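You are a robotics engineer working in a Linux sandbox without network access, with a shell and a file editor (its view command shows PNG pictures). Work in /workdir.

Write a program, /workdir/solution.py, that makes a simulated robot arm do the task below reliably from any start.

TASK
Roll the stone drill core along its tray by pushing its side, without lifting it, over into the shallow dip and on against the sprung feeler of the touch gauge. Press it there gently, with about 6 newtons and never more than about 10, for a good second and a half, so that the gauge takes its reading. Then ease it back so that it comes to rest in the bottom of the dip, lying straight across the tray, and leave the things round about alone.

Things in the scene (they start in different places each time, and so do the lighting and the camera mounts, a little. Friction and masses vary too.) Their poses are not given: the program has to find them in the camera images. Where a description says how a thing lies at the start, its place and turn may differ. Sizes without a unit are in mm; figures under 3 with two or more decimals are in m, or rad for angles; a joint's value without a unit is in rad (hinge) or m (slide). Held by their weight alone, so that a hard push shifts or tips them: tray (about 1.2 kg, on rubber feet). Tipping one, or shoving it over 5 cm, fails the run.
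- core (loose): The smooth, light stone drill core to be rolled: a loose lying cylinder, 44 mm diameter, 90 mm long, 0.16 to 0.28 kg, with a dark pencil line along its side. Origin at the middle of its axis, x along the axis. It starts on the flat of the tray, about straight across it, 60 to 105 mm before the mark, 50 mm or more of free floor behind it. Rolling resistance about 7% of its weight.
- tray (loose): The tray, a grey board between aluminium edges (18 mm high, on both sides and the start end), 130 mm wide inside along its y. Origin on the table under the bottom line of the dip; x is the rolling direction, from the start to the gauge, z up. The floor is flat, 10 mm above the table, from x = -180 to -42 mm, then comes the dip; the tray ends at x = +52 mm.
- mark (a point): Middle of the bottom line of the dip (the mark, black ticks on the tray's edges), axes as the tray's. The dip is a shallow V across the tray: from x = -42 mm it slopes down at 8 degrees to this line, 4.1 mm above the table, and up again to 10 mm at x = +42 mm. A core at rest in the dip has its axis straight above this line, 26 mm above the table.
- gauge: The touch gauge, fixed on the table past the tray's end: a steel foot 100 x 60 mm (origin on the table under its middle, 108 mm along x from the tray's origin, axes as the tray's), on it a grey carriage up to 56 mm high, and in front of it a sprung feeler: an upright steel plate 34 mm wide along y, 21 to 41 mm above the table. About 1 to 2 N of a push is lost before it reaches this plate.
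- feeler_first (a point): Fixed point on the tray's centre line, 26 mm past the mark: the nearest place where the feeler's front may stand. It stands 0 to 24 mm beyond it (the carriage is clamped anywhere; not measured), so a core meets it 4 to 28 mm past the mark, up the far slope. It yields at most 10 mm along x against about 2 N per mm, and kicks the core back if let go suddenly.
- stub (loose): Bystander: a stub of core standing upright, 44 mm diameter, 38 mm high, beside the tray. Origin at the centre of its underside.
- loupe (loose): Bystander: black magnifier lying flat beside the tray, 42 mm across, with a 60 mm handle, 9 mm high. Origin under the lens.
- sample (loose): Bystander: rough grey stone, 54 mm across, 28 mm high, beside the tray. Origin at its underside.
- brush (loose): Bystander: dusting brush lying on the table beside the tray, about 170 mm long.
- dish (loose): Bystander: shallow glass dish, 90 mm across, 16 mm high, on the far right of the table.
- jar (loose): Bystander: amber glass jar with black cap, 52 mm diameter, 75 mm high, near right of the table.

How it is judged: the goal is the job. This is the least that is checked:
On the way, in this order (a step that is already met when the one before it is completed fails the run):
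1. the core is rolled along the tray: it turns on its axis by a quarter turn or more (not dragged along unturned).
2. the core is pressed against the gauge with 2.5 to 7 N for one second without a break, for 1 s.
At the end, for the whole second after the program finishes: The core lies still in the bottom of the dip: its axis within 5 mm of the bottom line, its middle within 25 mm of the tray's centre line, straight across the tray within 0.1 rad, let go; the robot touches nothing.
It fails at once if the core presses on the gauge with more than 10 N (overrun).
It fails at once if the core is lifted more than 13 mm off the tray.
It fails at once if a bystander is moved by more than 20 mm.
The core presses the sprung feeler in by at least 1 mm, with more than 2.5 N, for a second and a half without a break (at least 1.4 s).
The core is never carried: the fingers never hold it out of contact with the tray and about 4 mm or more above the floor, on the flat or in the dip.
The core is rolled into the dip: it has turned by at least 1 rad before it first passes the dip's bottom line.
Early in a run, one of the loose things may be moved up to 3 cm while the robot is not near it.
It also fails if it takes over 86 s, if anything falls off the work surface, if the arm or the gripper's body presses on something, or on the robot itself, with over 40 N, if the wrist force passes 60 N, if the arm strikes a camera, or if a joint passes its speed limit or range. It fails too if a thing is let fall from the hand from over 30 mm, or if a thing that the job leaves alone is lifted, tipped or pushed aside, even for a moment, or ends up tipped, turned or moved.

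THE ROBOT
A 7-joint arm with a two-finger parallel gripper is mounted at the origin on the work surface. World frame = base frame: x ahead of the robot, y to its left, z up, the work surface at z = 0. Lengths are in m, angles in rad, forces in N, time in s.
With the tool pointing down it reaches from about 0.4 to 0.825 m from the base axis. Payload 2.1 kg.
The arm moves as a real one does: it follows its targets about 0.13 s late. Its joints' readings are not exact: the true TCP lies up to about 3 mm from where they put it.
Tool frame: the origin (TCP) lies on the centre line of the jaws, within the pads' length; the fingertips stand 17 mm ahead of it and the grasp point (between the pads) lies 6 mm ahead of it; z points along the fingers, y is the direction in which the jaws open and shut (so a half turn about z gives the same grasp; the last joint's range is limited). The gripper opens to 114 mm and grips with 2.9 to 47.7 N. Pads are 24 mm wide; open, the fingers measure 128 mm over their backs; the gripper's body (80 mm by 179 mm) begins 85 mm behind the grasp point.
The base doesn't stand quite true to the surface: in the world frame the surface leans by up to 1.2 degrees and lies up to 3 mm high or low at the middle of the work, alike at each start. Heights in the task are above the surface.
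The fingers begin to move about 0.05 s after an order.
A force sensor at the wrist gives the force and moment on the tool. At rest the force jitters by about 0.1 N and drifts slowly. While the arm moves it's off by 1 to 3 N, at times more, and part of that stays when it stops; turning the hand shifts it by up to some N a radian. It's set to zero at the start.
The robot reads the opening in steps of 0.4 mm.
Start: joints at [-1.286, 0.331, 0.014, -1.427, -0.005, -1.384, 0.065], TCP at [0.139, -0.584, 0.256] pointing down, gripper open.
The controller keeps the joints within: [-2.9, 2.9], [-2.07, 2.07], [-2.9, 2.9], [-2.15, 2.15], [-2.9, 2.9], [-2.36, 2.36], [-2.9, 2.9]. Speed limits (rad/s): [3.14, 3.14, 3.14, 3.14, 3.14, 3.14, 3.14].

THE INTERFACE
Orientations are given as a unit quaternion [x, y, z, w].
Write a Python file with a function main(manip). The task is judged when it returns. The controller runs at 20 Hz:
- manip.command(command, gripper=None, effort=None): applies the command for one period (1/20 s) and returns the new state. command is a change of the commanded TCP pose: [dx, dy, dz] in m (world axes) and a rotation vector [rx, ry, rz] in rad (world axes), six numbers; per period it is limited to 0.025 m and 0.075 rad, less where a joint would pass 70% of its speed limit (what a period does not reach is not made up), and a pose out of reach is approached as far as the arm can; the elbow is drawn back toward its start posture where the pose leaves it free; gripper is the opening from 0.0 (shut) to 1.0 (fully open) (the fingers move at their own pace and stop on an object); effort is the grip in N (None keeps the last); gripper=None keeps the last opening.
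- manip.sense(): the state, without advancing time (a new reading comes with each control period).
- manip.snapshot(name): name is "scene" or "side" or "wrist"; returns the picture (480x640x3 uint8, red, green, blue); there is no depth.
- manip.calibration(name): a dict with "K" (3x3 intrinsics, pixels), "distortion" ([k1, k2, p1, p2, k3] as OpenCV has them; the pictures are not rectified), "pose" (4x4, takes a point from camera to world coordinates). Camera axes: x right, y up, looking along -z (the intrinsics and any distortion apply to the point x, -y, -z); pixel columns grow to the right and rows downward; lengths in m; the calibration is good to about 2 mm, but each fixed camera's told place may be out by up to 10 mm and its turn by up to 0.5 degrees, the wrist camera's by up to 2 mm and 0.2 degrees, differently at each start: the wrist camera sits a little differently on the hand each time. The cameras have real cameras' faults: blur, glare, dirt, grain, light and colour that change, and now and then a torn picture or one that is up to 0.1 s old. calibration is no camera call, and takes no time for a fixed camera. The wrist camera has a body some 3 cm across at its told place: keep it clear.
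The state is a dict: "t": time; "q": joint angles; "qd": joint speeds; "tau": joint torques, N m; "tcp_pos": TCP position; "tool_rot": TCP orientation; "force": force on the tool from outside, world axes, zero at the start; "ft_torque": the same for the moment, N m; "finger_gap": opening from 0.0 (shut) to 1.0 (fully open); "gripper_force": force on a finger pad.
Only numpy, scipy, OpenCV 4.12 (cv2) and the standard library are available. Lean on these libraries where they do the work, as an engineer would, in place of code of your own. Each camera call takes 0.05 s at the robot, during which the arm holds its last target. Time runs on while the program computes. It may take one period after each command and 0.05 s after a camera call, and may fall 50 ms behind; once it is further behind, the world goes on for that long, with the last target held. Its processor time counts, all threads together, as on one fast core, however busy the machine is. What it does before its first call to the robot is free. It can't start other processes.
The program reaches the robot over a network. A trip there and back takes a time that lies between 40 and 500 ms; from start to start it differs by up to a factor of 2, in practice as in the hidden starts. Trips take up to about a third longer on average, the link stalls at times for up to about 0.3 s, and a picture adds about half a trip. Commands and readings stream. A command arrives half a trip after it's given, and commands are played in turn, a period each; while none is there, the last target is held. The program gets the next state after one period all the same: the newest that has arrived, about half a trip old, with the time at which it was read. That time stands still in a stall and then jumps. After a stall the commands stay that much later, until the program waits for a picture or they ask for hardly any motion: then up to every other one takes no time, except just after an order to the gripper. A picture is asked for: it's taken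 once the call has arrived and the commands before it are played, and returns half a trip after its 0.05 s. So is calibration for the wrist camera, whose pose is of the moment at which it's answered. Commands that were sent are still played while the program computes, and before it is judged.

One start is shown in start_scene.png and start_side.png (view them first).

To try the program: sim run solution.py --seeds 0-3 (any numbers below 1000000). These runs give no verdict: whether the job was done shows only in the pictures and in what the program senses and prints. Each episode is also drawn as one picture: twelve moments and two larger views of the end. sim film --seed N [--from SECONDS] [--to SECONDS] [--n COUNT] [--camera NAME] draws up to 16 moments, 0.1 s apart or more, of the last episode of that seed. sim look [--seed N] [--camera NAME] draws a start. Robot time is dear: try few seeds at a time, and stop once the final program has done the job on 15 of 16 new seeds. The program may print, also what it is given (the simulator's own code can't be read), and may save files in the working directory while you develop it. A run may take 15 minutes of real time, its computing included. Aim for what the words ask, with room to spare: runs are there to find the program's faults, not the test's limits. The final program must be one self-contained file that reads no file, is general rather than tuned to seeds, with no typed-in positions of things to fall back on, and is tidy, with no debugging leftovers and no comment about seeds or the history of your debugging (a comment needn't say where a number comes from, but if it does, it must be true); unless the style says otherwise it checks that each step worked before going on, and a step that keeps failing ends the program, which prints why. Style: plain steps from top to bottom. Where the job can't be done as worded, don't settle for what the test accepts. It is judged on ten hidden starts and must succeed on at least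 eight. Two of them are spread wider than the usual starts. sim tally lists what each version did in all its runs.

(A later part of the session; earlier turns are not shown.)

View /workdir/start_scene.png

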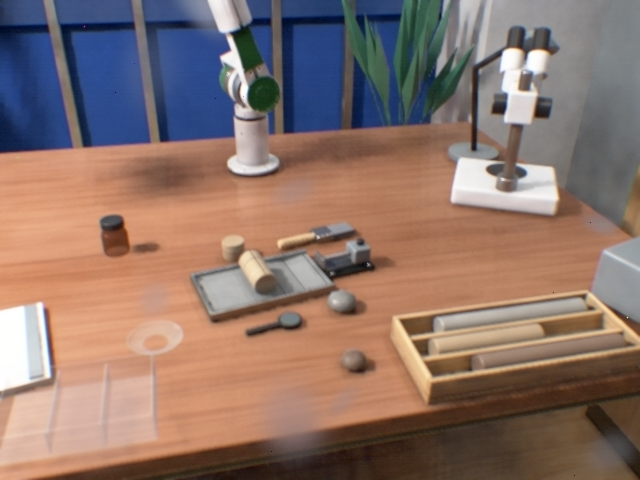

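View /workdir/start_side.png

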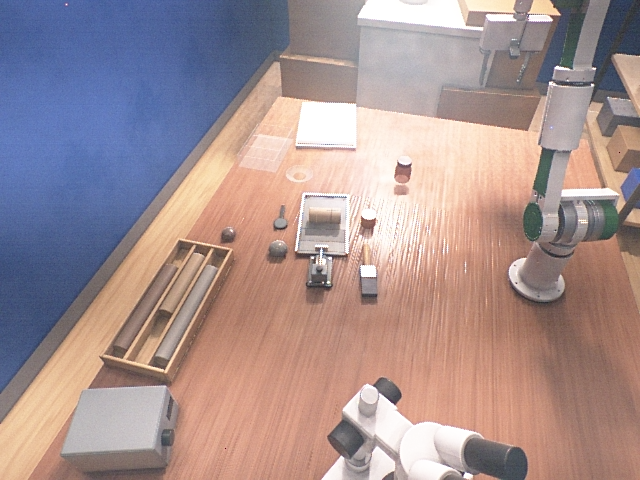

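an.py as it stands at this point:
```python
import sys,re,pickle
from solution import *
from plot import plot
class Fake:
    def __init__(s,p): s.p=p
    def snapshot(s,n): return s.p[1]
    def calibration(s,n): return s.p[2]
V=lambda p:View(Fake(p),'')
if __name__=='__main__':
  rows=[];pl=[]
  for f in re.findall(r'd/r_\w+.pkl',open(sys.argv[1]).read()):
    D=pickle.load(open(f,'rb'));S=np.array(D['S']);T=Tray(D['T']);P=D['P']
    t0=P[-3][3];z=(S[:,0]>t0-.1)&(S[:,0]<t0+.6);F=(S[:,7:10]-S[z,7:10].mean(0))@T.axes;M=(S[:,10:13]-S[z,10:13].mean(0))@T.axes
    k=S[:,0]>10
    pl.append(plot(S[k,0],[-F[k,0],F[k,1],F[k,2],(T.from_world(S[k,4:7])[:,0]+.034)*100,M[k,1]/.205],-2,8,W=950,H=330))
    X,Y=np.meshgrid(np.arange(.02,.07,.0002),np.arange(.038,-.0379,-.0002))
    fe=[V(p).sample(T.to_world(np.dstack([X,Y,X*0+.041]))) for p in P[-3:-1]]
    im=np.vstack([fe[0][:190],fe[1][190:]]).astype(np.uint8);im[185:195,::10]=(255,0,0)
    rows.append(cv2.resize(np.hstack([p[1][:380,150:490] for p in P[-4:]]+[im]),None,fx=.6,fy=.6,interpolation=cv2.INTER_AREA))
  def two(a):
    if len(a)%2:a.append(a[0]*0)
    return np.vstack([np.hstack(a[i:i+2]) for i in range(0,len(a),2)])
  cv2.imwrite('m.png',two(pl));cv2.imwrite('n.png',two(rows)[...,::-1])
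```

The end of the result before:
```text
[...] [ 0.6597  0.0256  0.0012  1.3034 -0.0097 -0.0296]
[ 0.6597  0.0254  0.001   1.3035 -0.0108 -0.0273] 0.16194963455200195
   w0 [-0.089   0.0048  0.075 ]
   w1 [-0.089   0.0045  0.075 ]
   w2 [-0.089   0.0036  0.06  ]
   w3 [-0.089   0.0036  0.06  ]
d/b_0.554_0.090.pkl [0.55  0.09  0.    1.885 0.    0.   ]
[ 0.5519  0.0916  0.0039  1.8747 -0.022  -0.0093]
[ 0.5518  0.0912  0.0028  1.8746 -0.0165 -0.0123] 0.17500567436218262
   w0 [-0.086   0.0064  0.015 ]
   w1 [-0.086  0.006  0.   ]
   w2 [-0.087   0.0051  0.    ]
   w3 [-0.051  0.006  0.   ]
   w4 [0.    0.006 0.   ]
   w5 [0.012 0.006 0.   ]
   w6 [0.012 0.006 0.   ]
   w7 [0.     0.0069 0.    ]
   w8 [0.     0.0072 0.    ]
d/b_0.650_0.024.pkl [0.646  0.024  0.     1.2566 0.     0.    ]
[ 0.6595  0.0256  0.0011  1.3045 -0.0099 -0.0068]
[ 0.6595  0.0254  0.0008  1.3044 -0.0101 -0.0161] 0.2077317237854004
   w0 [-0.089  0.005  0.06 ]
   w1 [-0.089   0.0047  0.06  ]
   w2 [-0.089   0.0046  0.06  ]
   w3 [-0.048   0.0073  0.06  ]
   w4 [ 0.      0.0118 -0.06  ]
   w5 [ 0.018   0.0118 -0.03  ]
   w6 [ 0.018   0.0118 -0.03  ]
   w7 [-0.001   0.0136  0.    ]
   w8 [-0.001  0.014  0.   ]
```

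```bash
cd /workdir; cat solution.py rec.txt > dev.py; sim run dev.py --seeds 2,3,5,6,7,8 | tee o.txt; python3 an.py o.txt
```

View /workdir/m.png

View /workdir/n.png

```text
seed 2: ran (52.34 s, 0.23 s of it while the program computed)
  peaks (forces smoothed over 0.04 s; joint_speed as a share of its limit): {'wrist_N': 6.71, 'joint_speed': 0.22}
  printed:
    spot [0.454, 0.096, 0.0, 1.745, 0.0, 0.0]
    fit [0.4448, 0.09, 0.0001, 1.7843, -0.069, -0.0185]
    fit [0.445, 0.0896, -0.0006, 1.7959, -0.0061, 0.0046]
    core 7.6 [-0.076, -0.0009, -0.045]
    core 10.3 [-0.075, -0.0002, -0.045]
    core 20.5 [-0.001, -0.0059, 0.03]
    Pressed with 6.0 to 6.4 N for 1.8 s.
    core 50.3 [0.0, -0.0069, 0.0]
    The core rests +0 mm from the mark, -7 mm from the centre line, +0.00 rad from straight.
    d/r_ab5f22e3.pkl
seed 3: ran (46.9 s, 0.29 s of it while the program computed)
  peaks (forces smoothed over 0.04 s; joint_speed as a share of its limit): {'wrist_N': 6.62, 'joint_speed': 0.2}
  printed:
    spot [0.562, 0.108, 0.0, 1.606, 0.0, 0.0]
    fit [0.5633, 0.1126, 0.0039, 1.6318, -0.0143, -0.0023]
    fit [0.5633, 0.1123, 0.0036, 1.6325, -0.013, -0.0065]
    core 7.4 [-0.087, 0.0006, 0.03]
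    core 10.2 [-0.086, 0.0007, 0.045]
    core 21.0 [-0.001, 0.0051, -0.03]
    Pressed with 5.9 to 6.0 N for 1.8 s.
    core 44.9 [0.0, 0.0035, 0.0]
    The core rests +0 mm from the mark, +4 mm from the centre line, +0.00 rad from straight.
    d/r_036cc1cf.pkl
seed 5: ran (52.91 s, 0.22 s of it while the program computed)
  peaks (forces smoothed over 0.04 s; joint_speed as a share of its limit): {'wrist_N': 6.66, 'joint_speed': 0.19}
  printed:
    spot [0.586, 0.078, 0.0, 1.396, 0.0, 0.0]
    fit [0.5888, 0.0887, 0.0036, 1.4025, -0.0347, -0.012]
    fit [0.5889, 0.0884, 0.003, 1.4011, -0.026, -0.013]
    core 7.6 [-0.069, -0.0004, -0.03]
    core 10.8 [-0.069, 0.0005, -0.045]
    core 20.7 [0.0, -0.0044, 0.03]
    Pressed with 5.9 to 6.1 N for 1.8 s.
    core 50.6 [0.0, -0.0043, 0.0]
    The core rests +0 mm from the mark, -4 mm from the centre line, +0.00 rad from straight.
    d/r_5b3fa609.pkl
seed 6: ran (66.32 s, 0.3 s of it while the program computed)
  peaks (forces smoothed over 0.04 s; joint_speed as a share of its limit): {'wrist_N': 6.11, 'joint_speed': 0.21}
  printed:
    spot [0.652, -0.03, 0.0, 1.466, 0.0, 0.0]
    fit [0.6543, -0.0238, 0.0028, 1.4992, -0.019, -0.0069]
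    fit [0.6544, -0.0242, 0.0021, 1.4971, -0.0113, -0.011]
    core 7.8 [-0.078, 0.0033, 0.045]
    core 11.0 [-0.077, 0.0027, 0.015]
    core 21.7 [-0.002, 0.006, 0.03]
    Pressed with 5.9 to 6.1 N for 1.8 s.
    core 63.9 [0.0, 0.0044, 0.0]
    The core rests +0 mm from the mark, +4 mm from the centre line, +0.00 rad from straight.
    d/r_d7742f70.pkl
seed 7: ran (15.55 s, 0.17 s of it while the program computed)
  peaks (forces smoothed over 0.04 s; joint_speed as a share of its limit): {'wrist_N': 0.47, 'joint_speed': 0.17}
  printed:
    spot [0.58, 0.144, 0.0, 1.396, 0.0, 0.0]
    fit None
    spot [0.58, 0.144, 0.0, 1.396, 0.0, 0.0]
    fit None
    spot [0.58, 0.144, 0.0, 1.396, 0.0, 0.0]
    fit None
    Stopped: the cameras cannot find the tray.
    d/r_6044d9ef.pkl
seed 8: ran (63.68 s, 0.16 s of it while the program computed)
  peaks (forces smoothed over 0.04 s; joint_speed as a share of its limit): {'wrist_N': 6.8, 'joint_speed': 0.18}
  printed:
    spot [0.598, 0.258, 0.0, 1.745, 0.0, 0.0]
    fit [0.5968, 0.2678, 0.0059, 1.7673, -0.0089, -0.0002]
    fit [0.5969, 0.2675, 0.0056, 1.7672, -0.006, -0.0106]
    core 7.8 [-0.089, -0.0004, -0.06]
    core 10.5 [-0.088, -0.0004, -0.06]
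    core 21.6 [-0.001, -0.0072, -0.015]
    Pressed with 5.8 to 6.0 N for 1.8 s.
    core 61.6 [0.0, -0.0072, 0.0]
    The core rests +0 mm from the mark, -7 mm from the centre line, +0.00 rad from straight.
    d/r_bc464fa3.pkl
seed 2 drawn, picture: /workdir/pics/film_12_2.png
seed 3 drawn, picture: /workdir/pics/film_12_3.png
seed 5 drawn, picture: /workdir/pics/film_12_5.png
seed 6 drawn, picture: /workdir/pics/film_12_6.png
seed 7 drawn, picture: /workdir/pics/film_12_7.png
seed 8 drawn, picture: /workdir/pics/film_12_8.png
6 run
Traceback (most recent call last):
  File "/workdir/an.py", line 12, in <module>
    D=pickle.load(open(f,'rb'));S=np.array(D['S']);T=Tray(D['T']);P=D['P']
                                                          ~^^^^^
KeyError: 'T'
```

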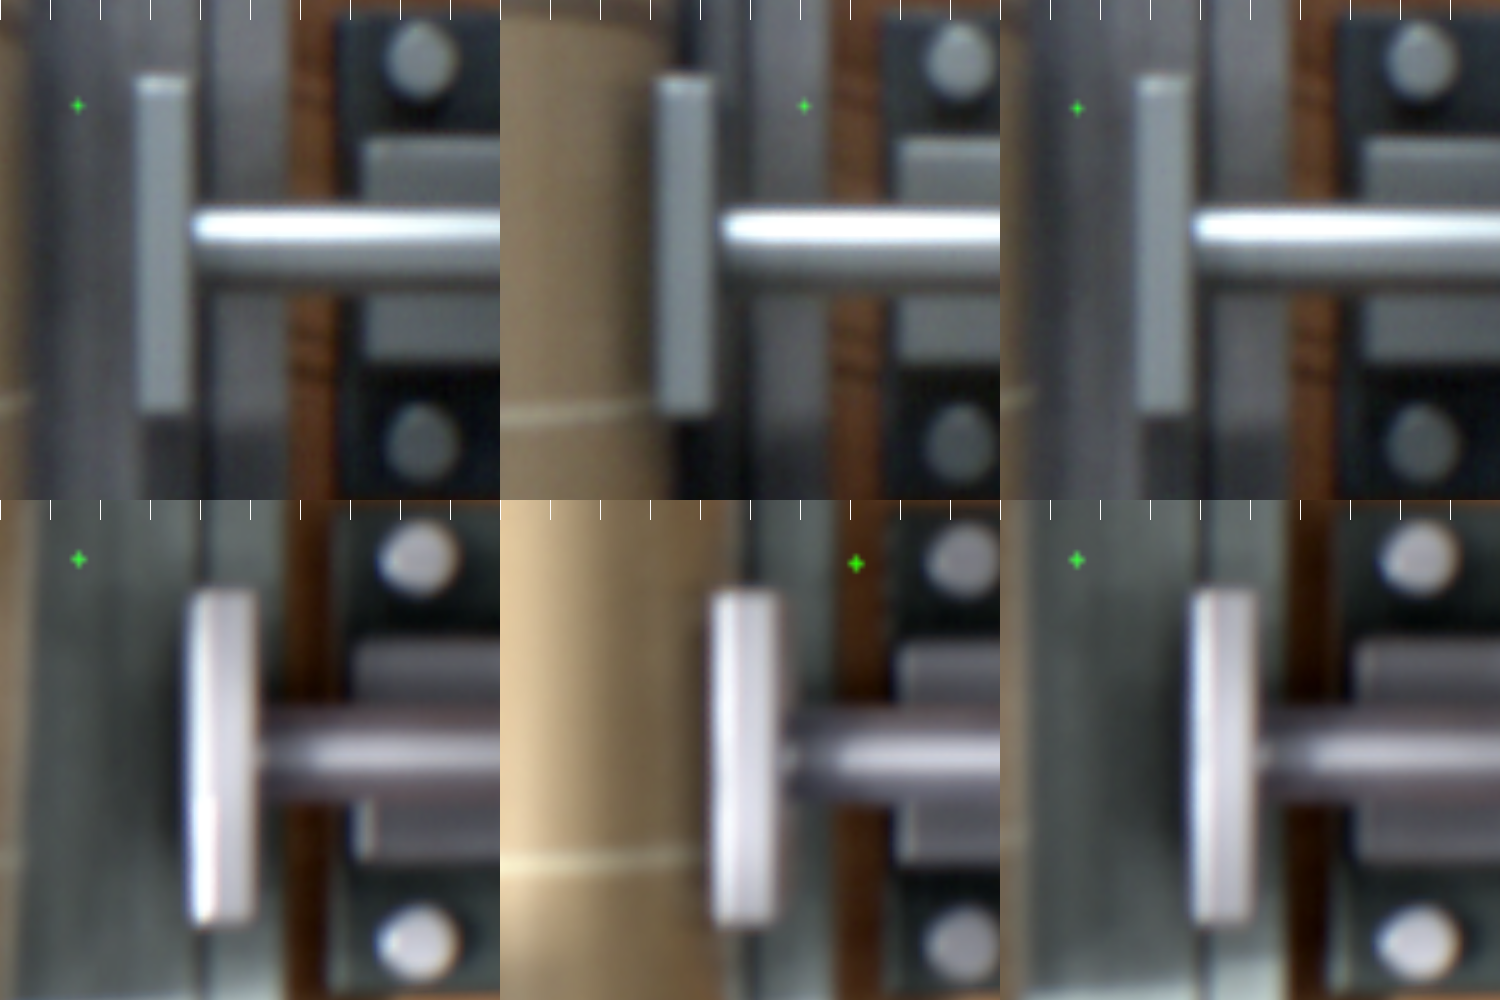

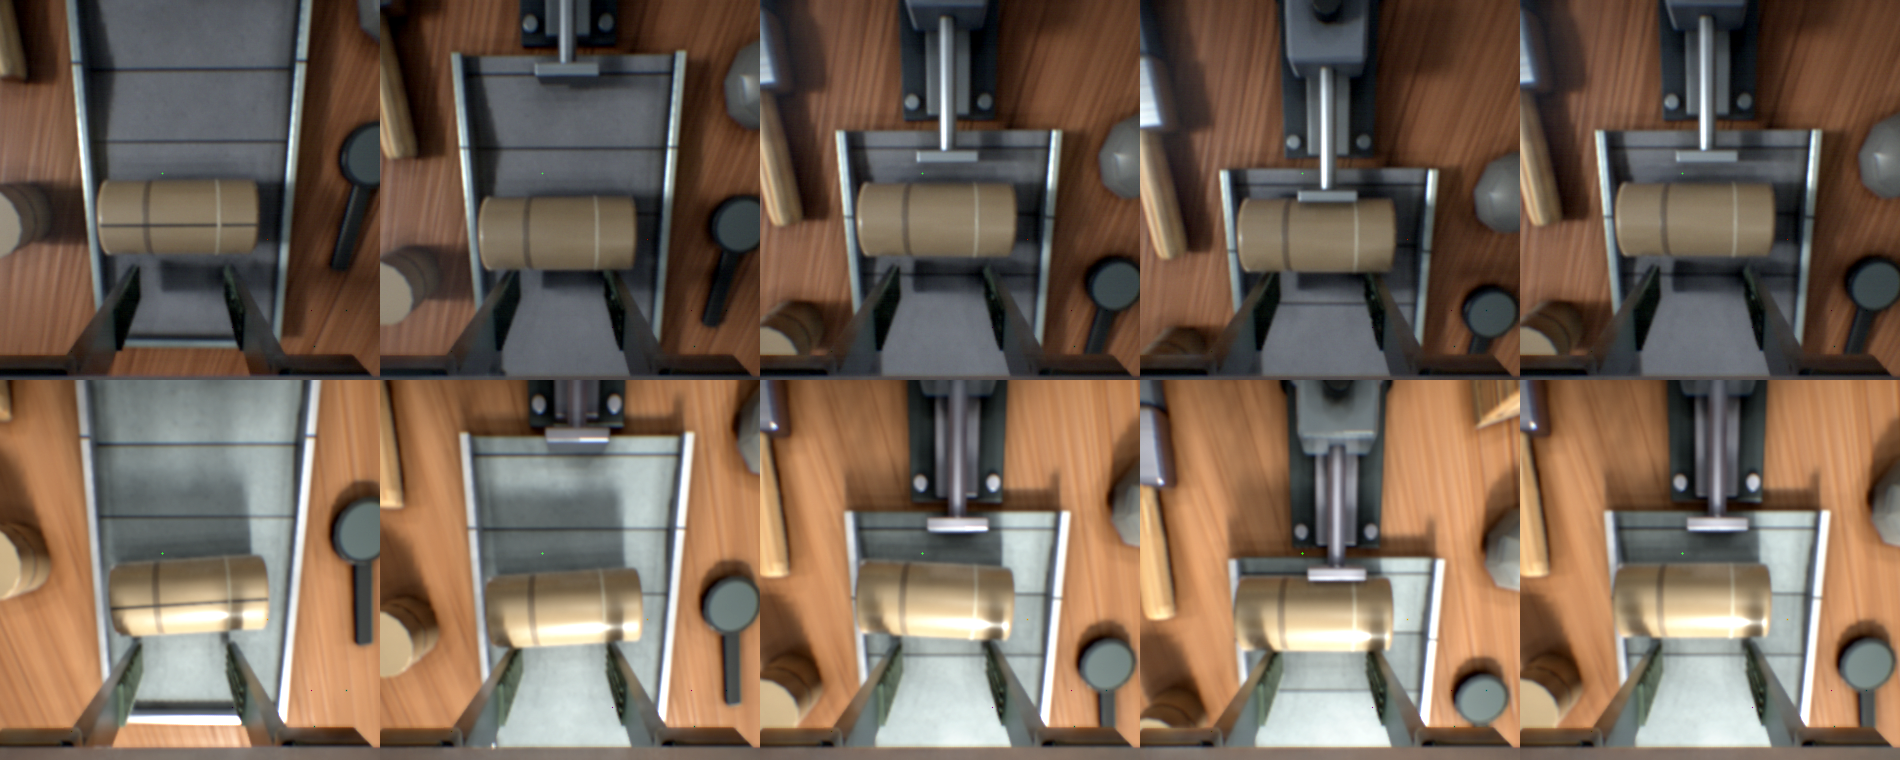

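```bash
cd /workdir; sed -i "s/    D=pickle.load(open(f,'rb'));S=/    D=pickle.load(open(f,'rb'))\n    if 'T' not in D or len(D['P'])<8: continue\n    S=/" an.py; python3 an.py o.txt; cat > t3.py <<'E'
from an import *
R=[]
for f in sys.argv[1:]:
    P=pickle.load(open(f,'rb'))['P'];T=spot_tray([V(P[0]),V(P[1])]);v=V(P[2])
    im=cv2.resize(P[2][1],None,fx=3,fy=3,interpolation=2)
    for p in find_probes(v,T,.022):
        r=v.projection@(p-v.eye);cv2.circle(im,tuple((r[:2]/r[2]*3+1).astype(int)),3,(255,0,0),-1)
    R.append(im[100:1150,550:1400])
cv2.imwrite('o.png',np.hstack(R)[...,::-1])
E
python3 t3.py d/r_6044d9ef.pkl d/r_ab5f22e3.pkl
```

View /workdir/m.png

View /workdir/n.png

View /workdir/o.png

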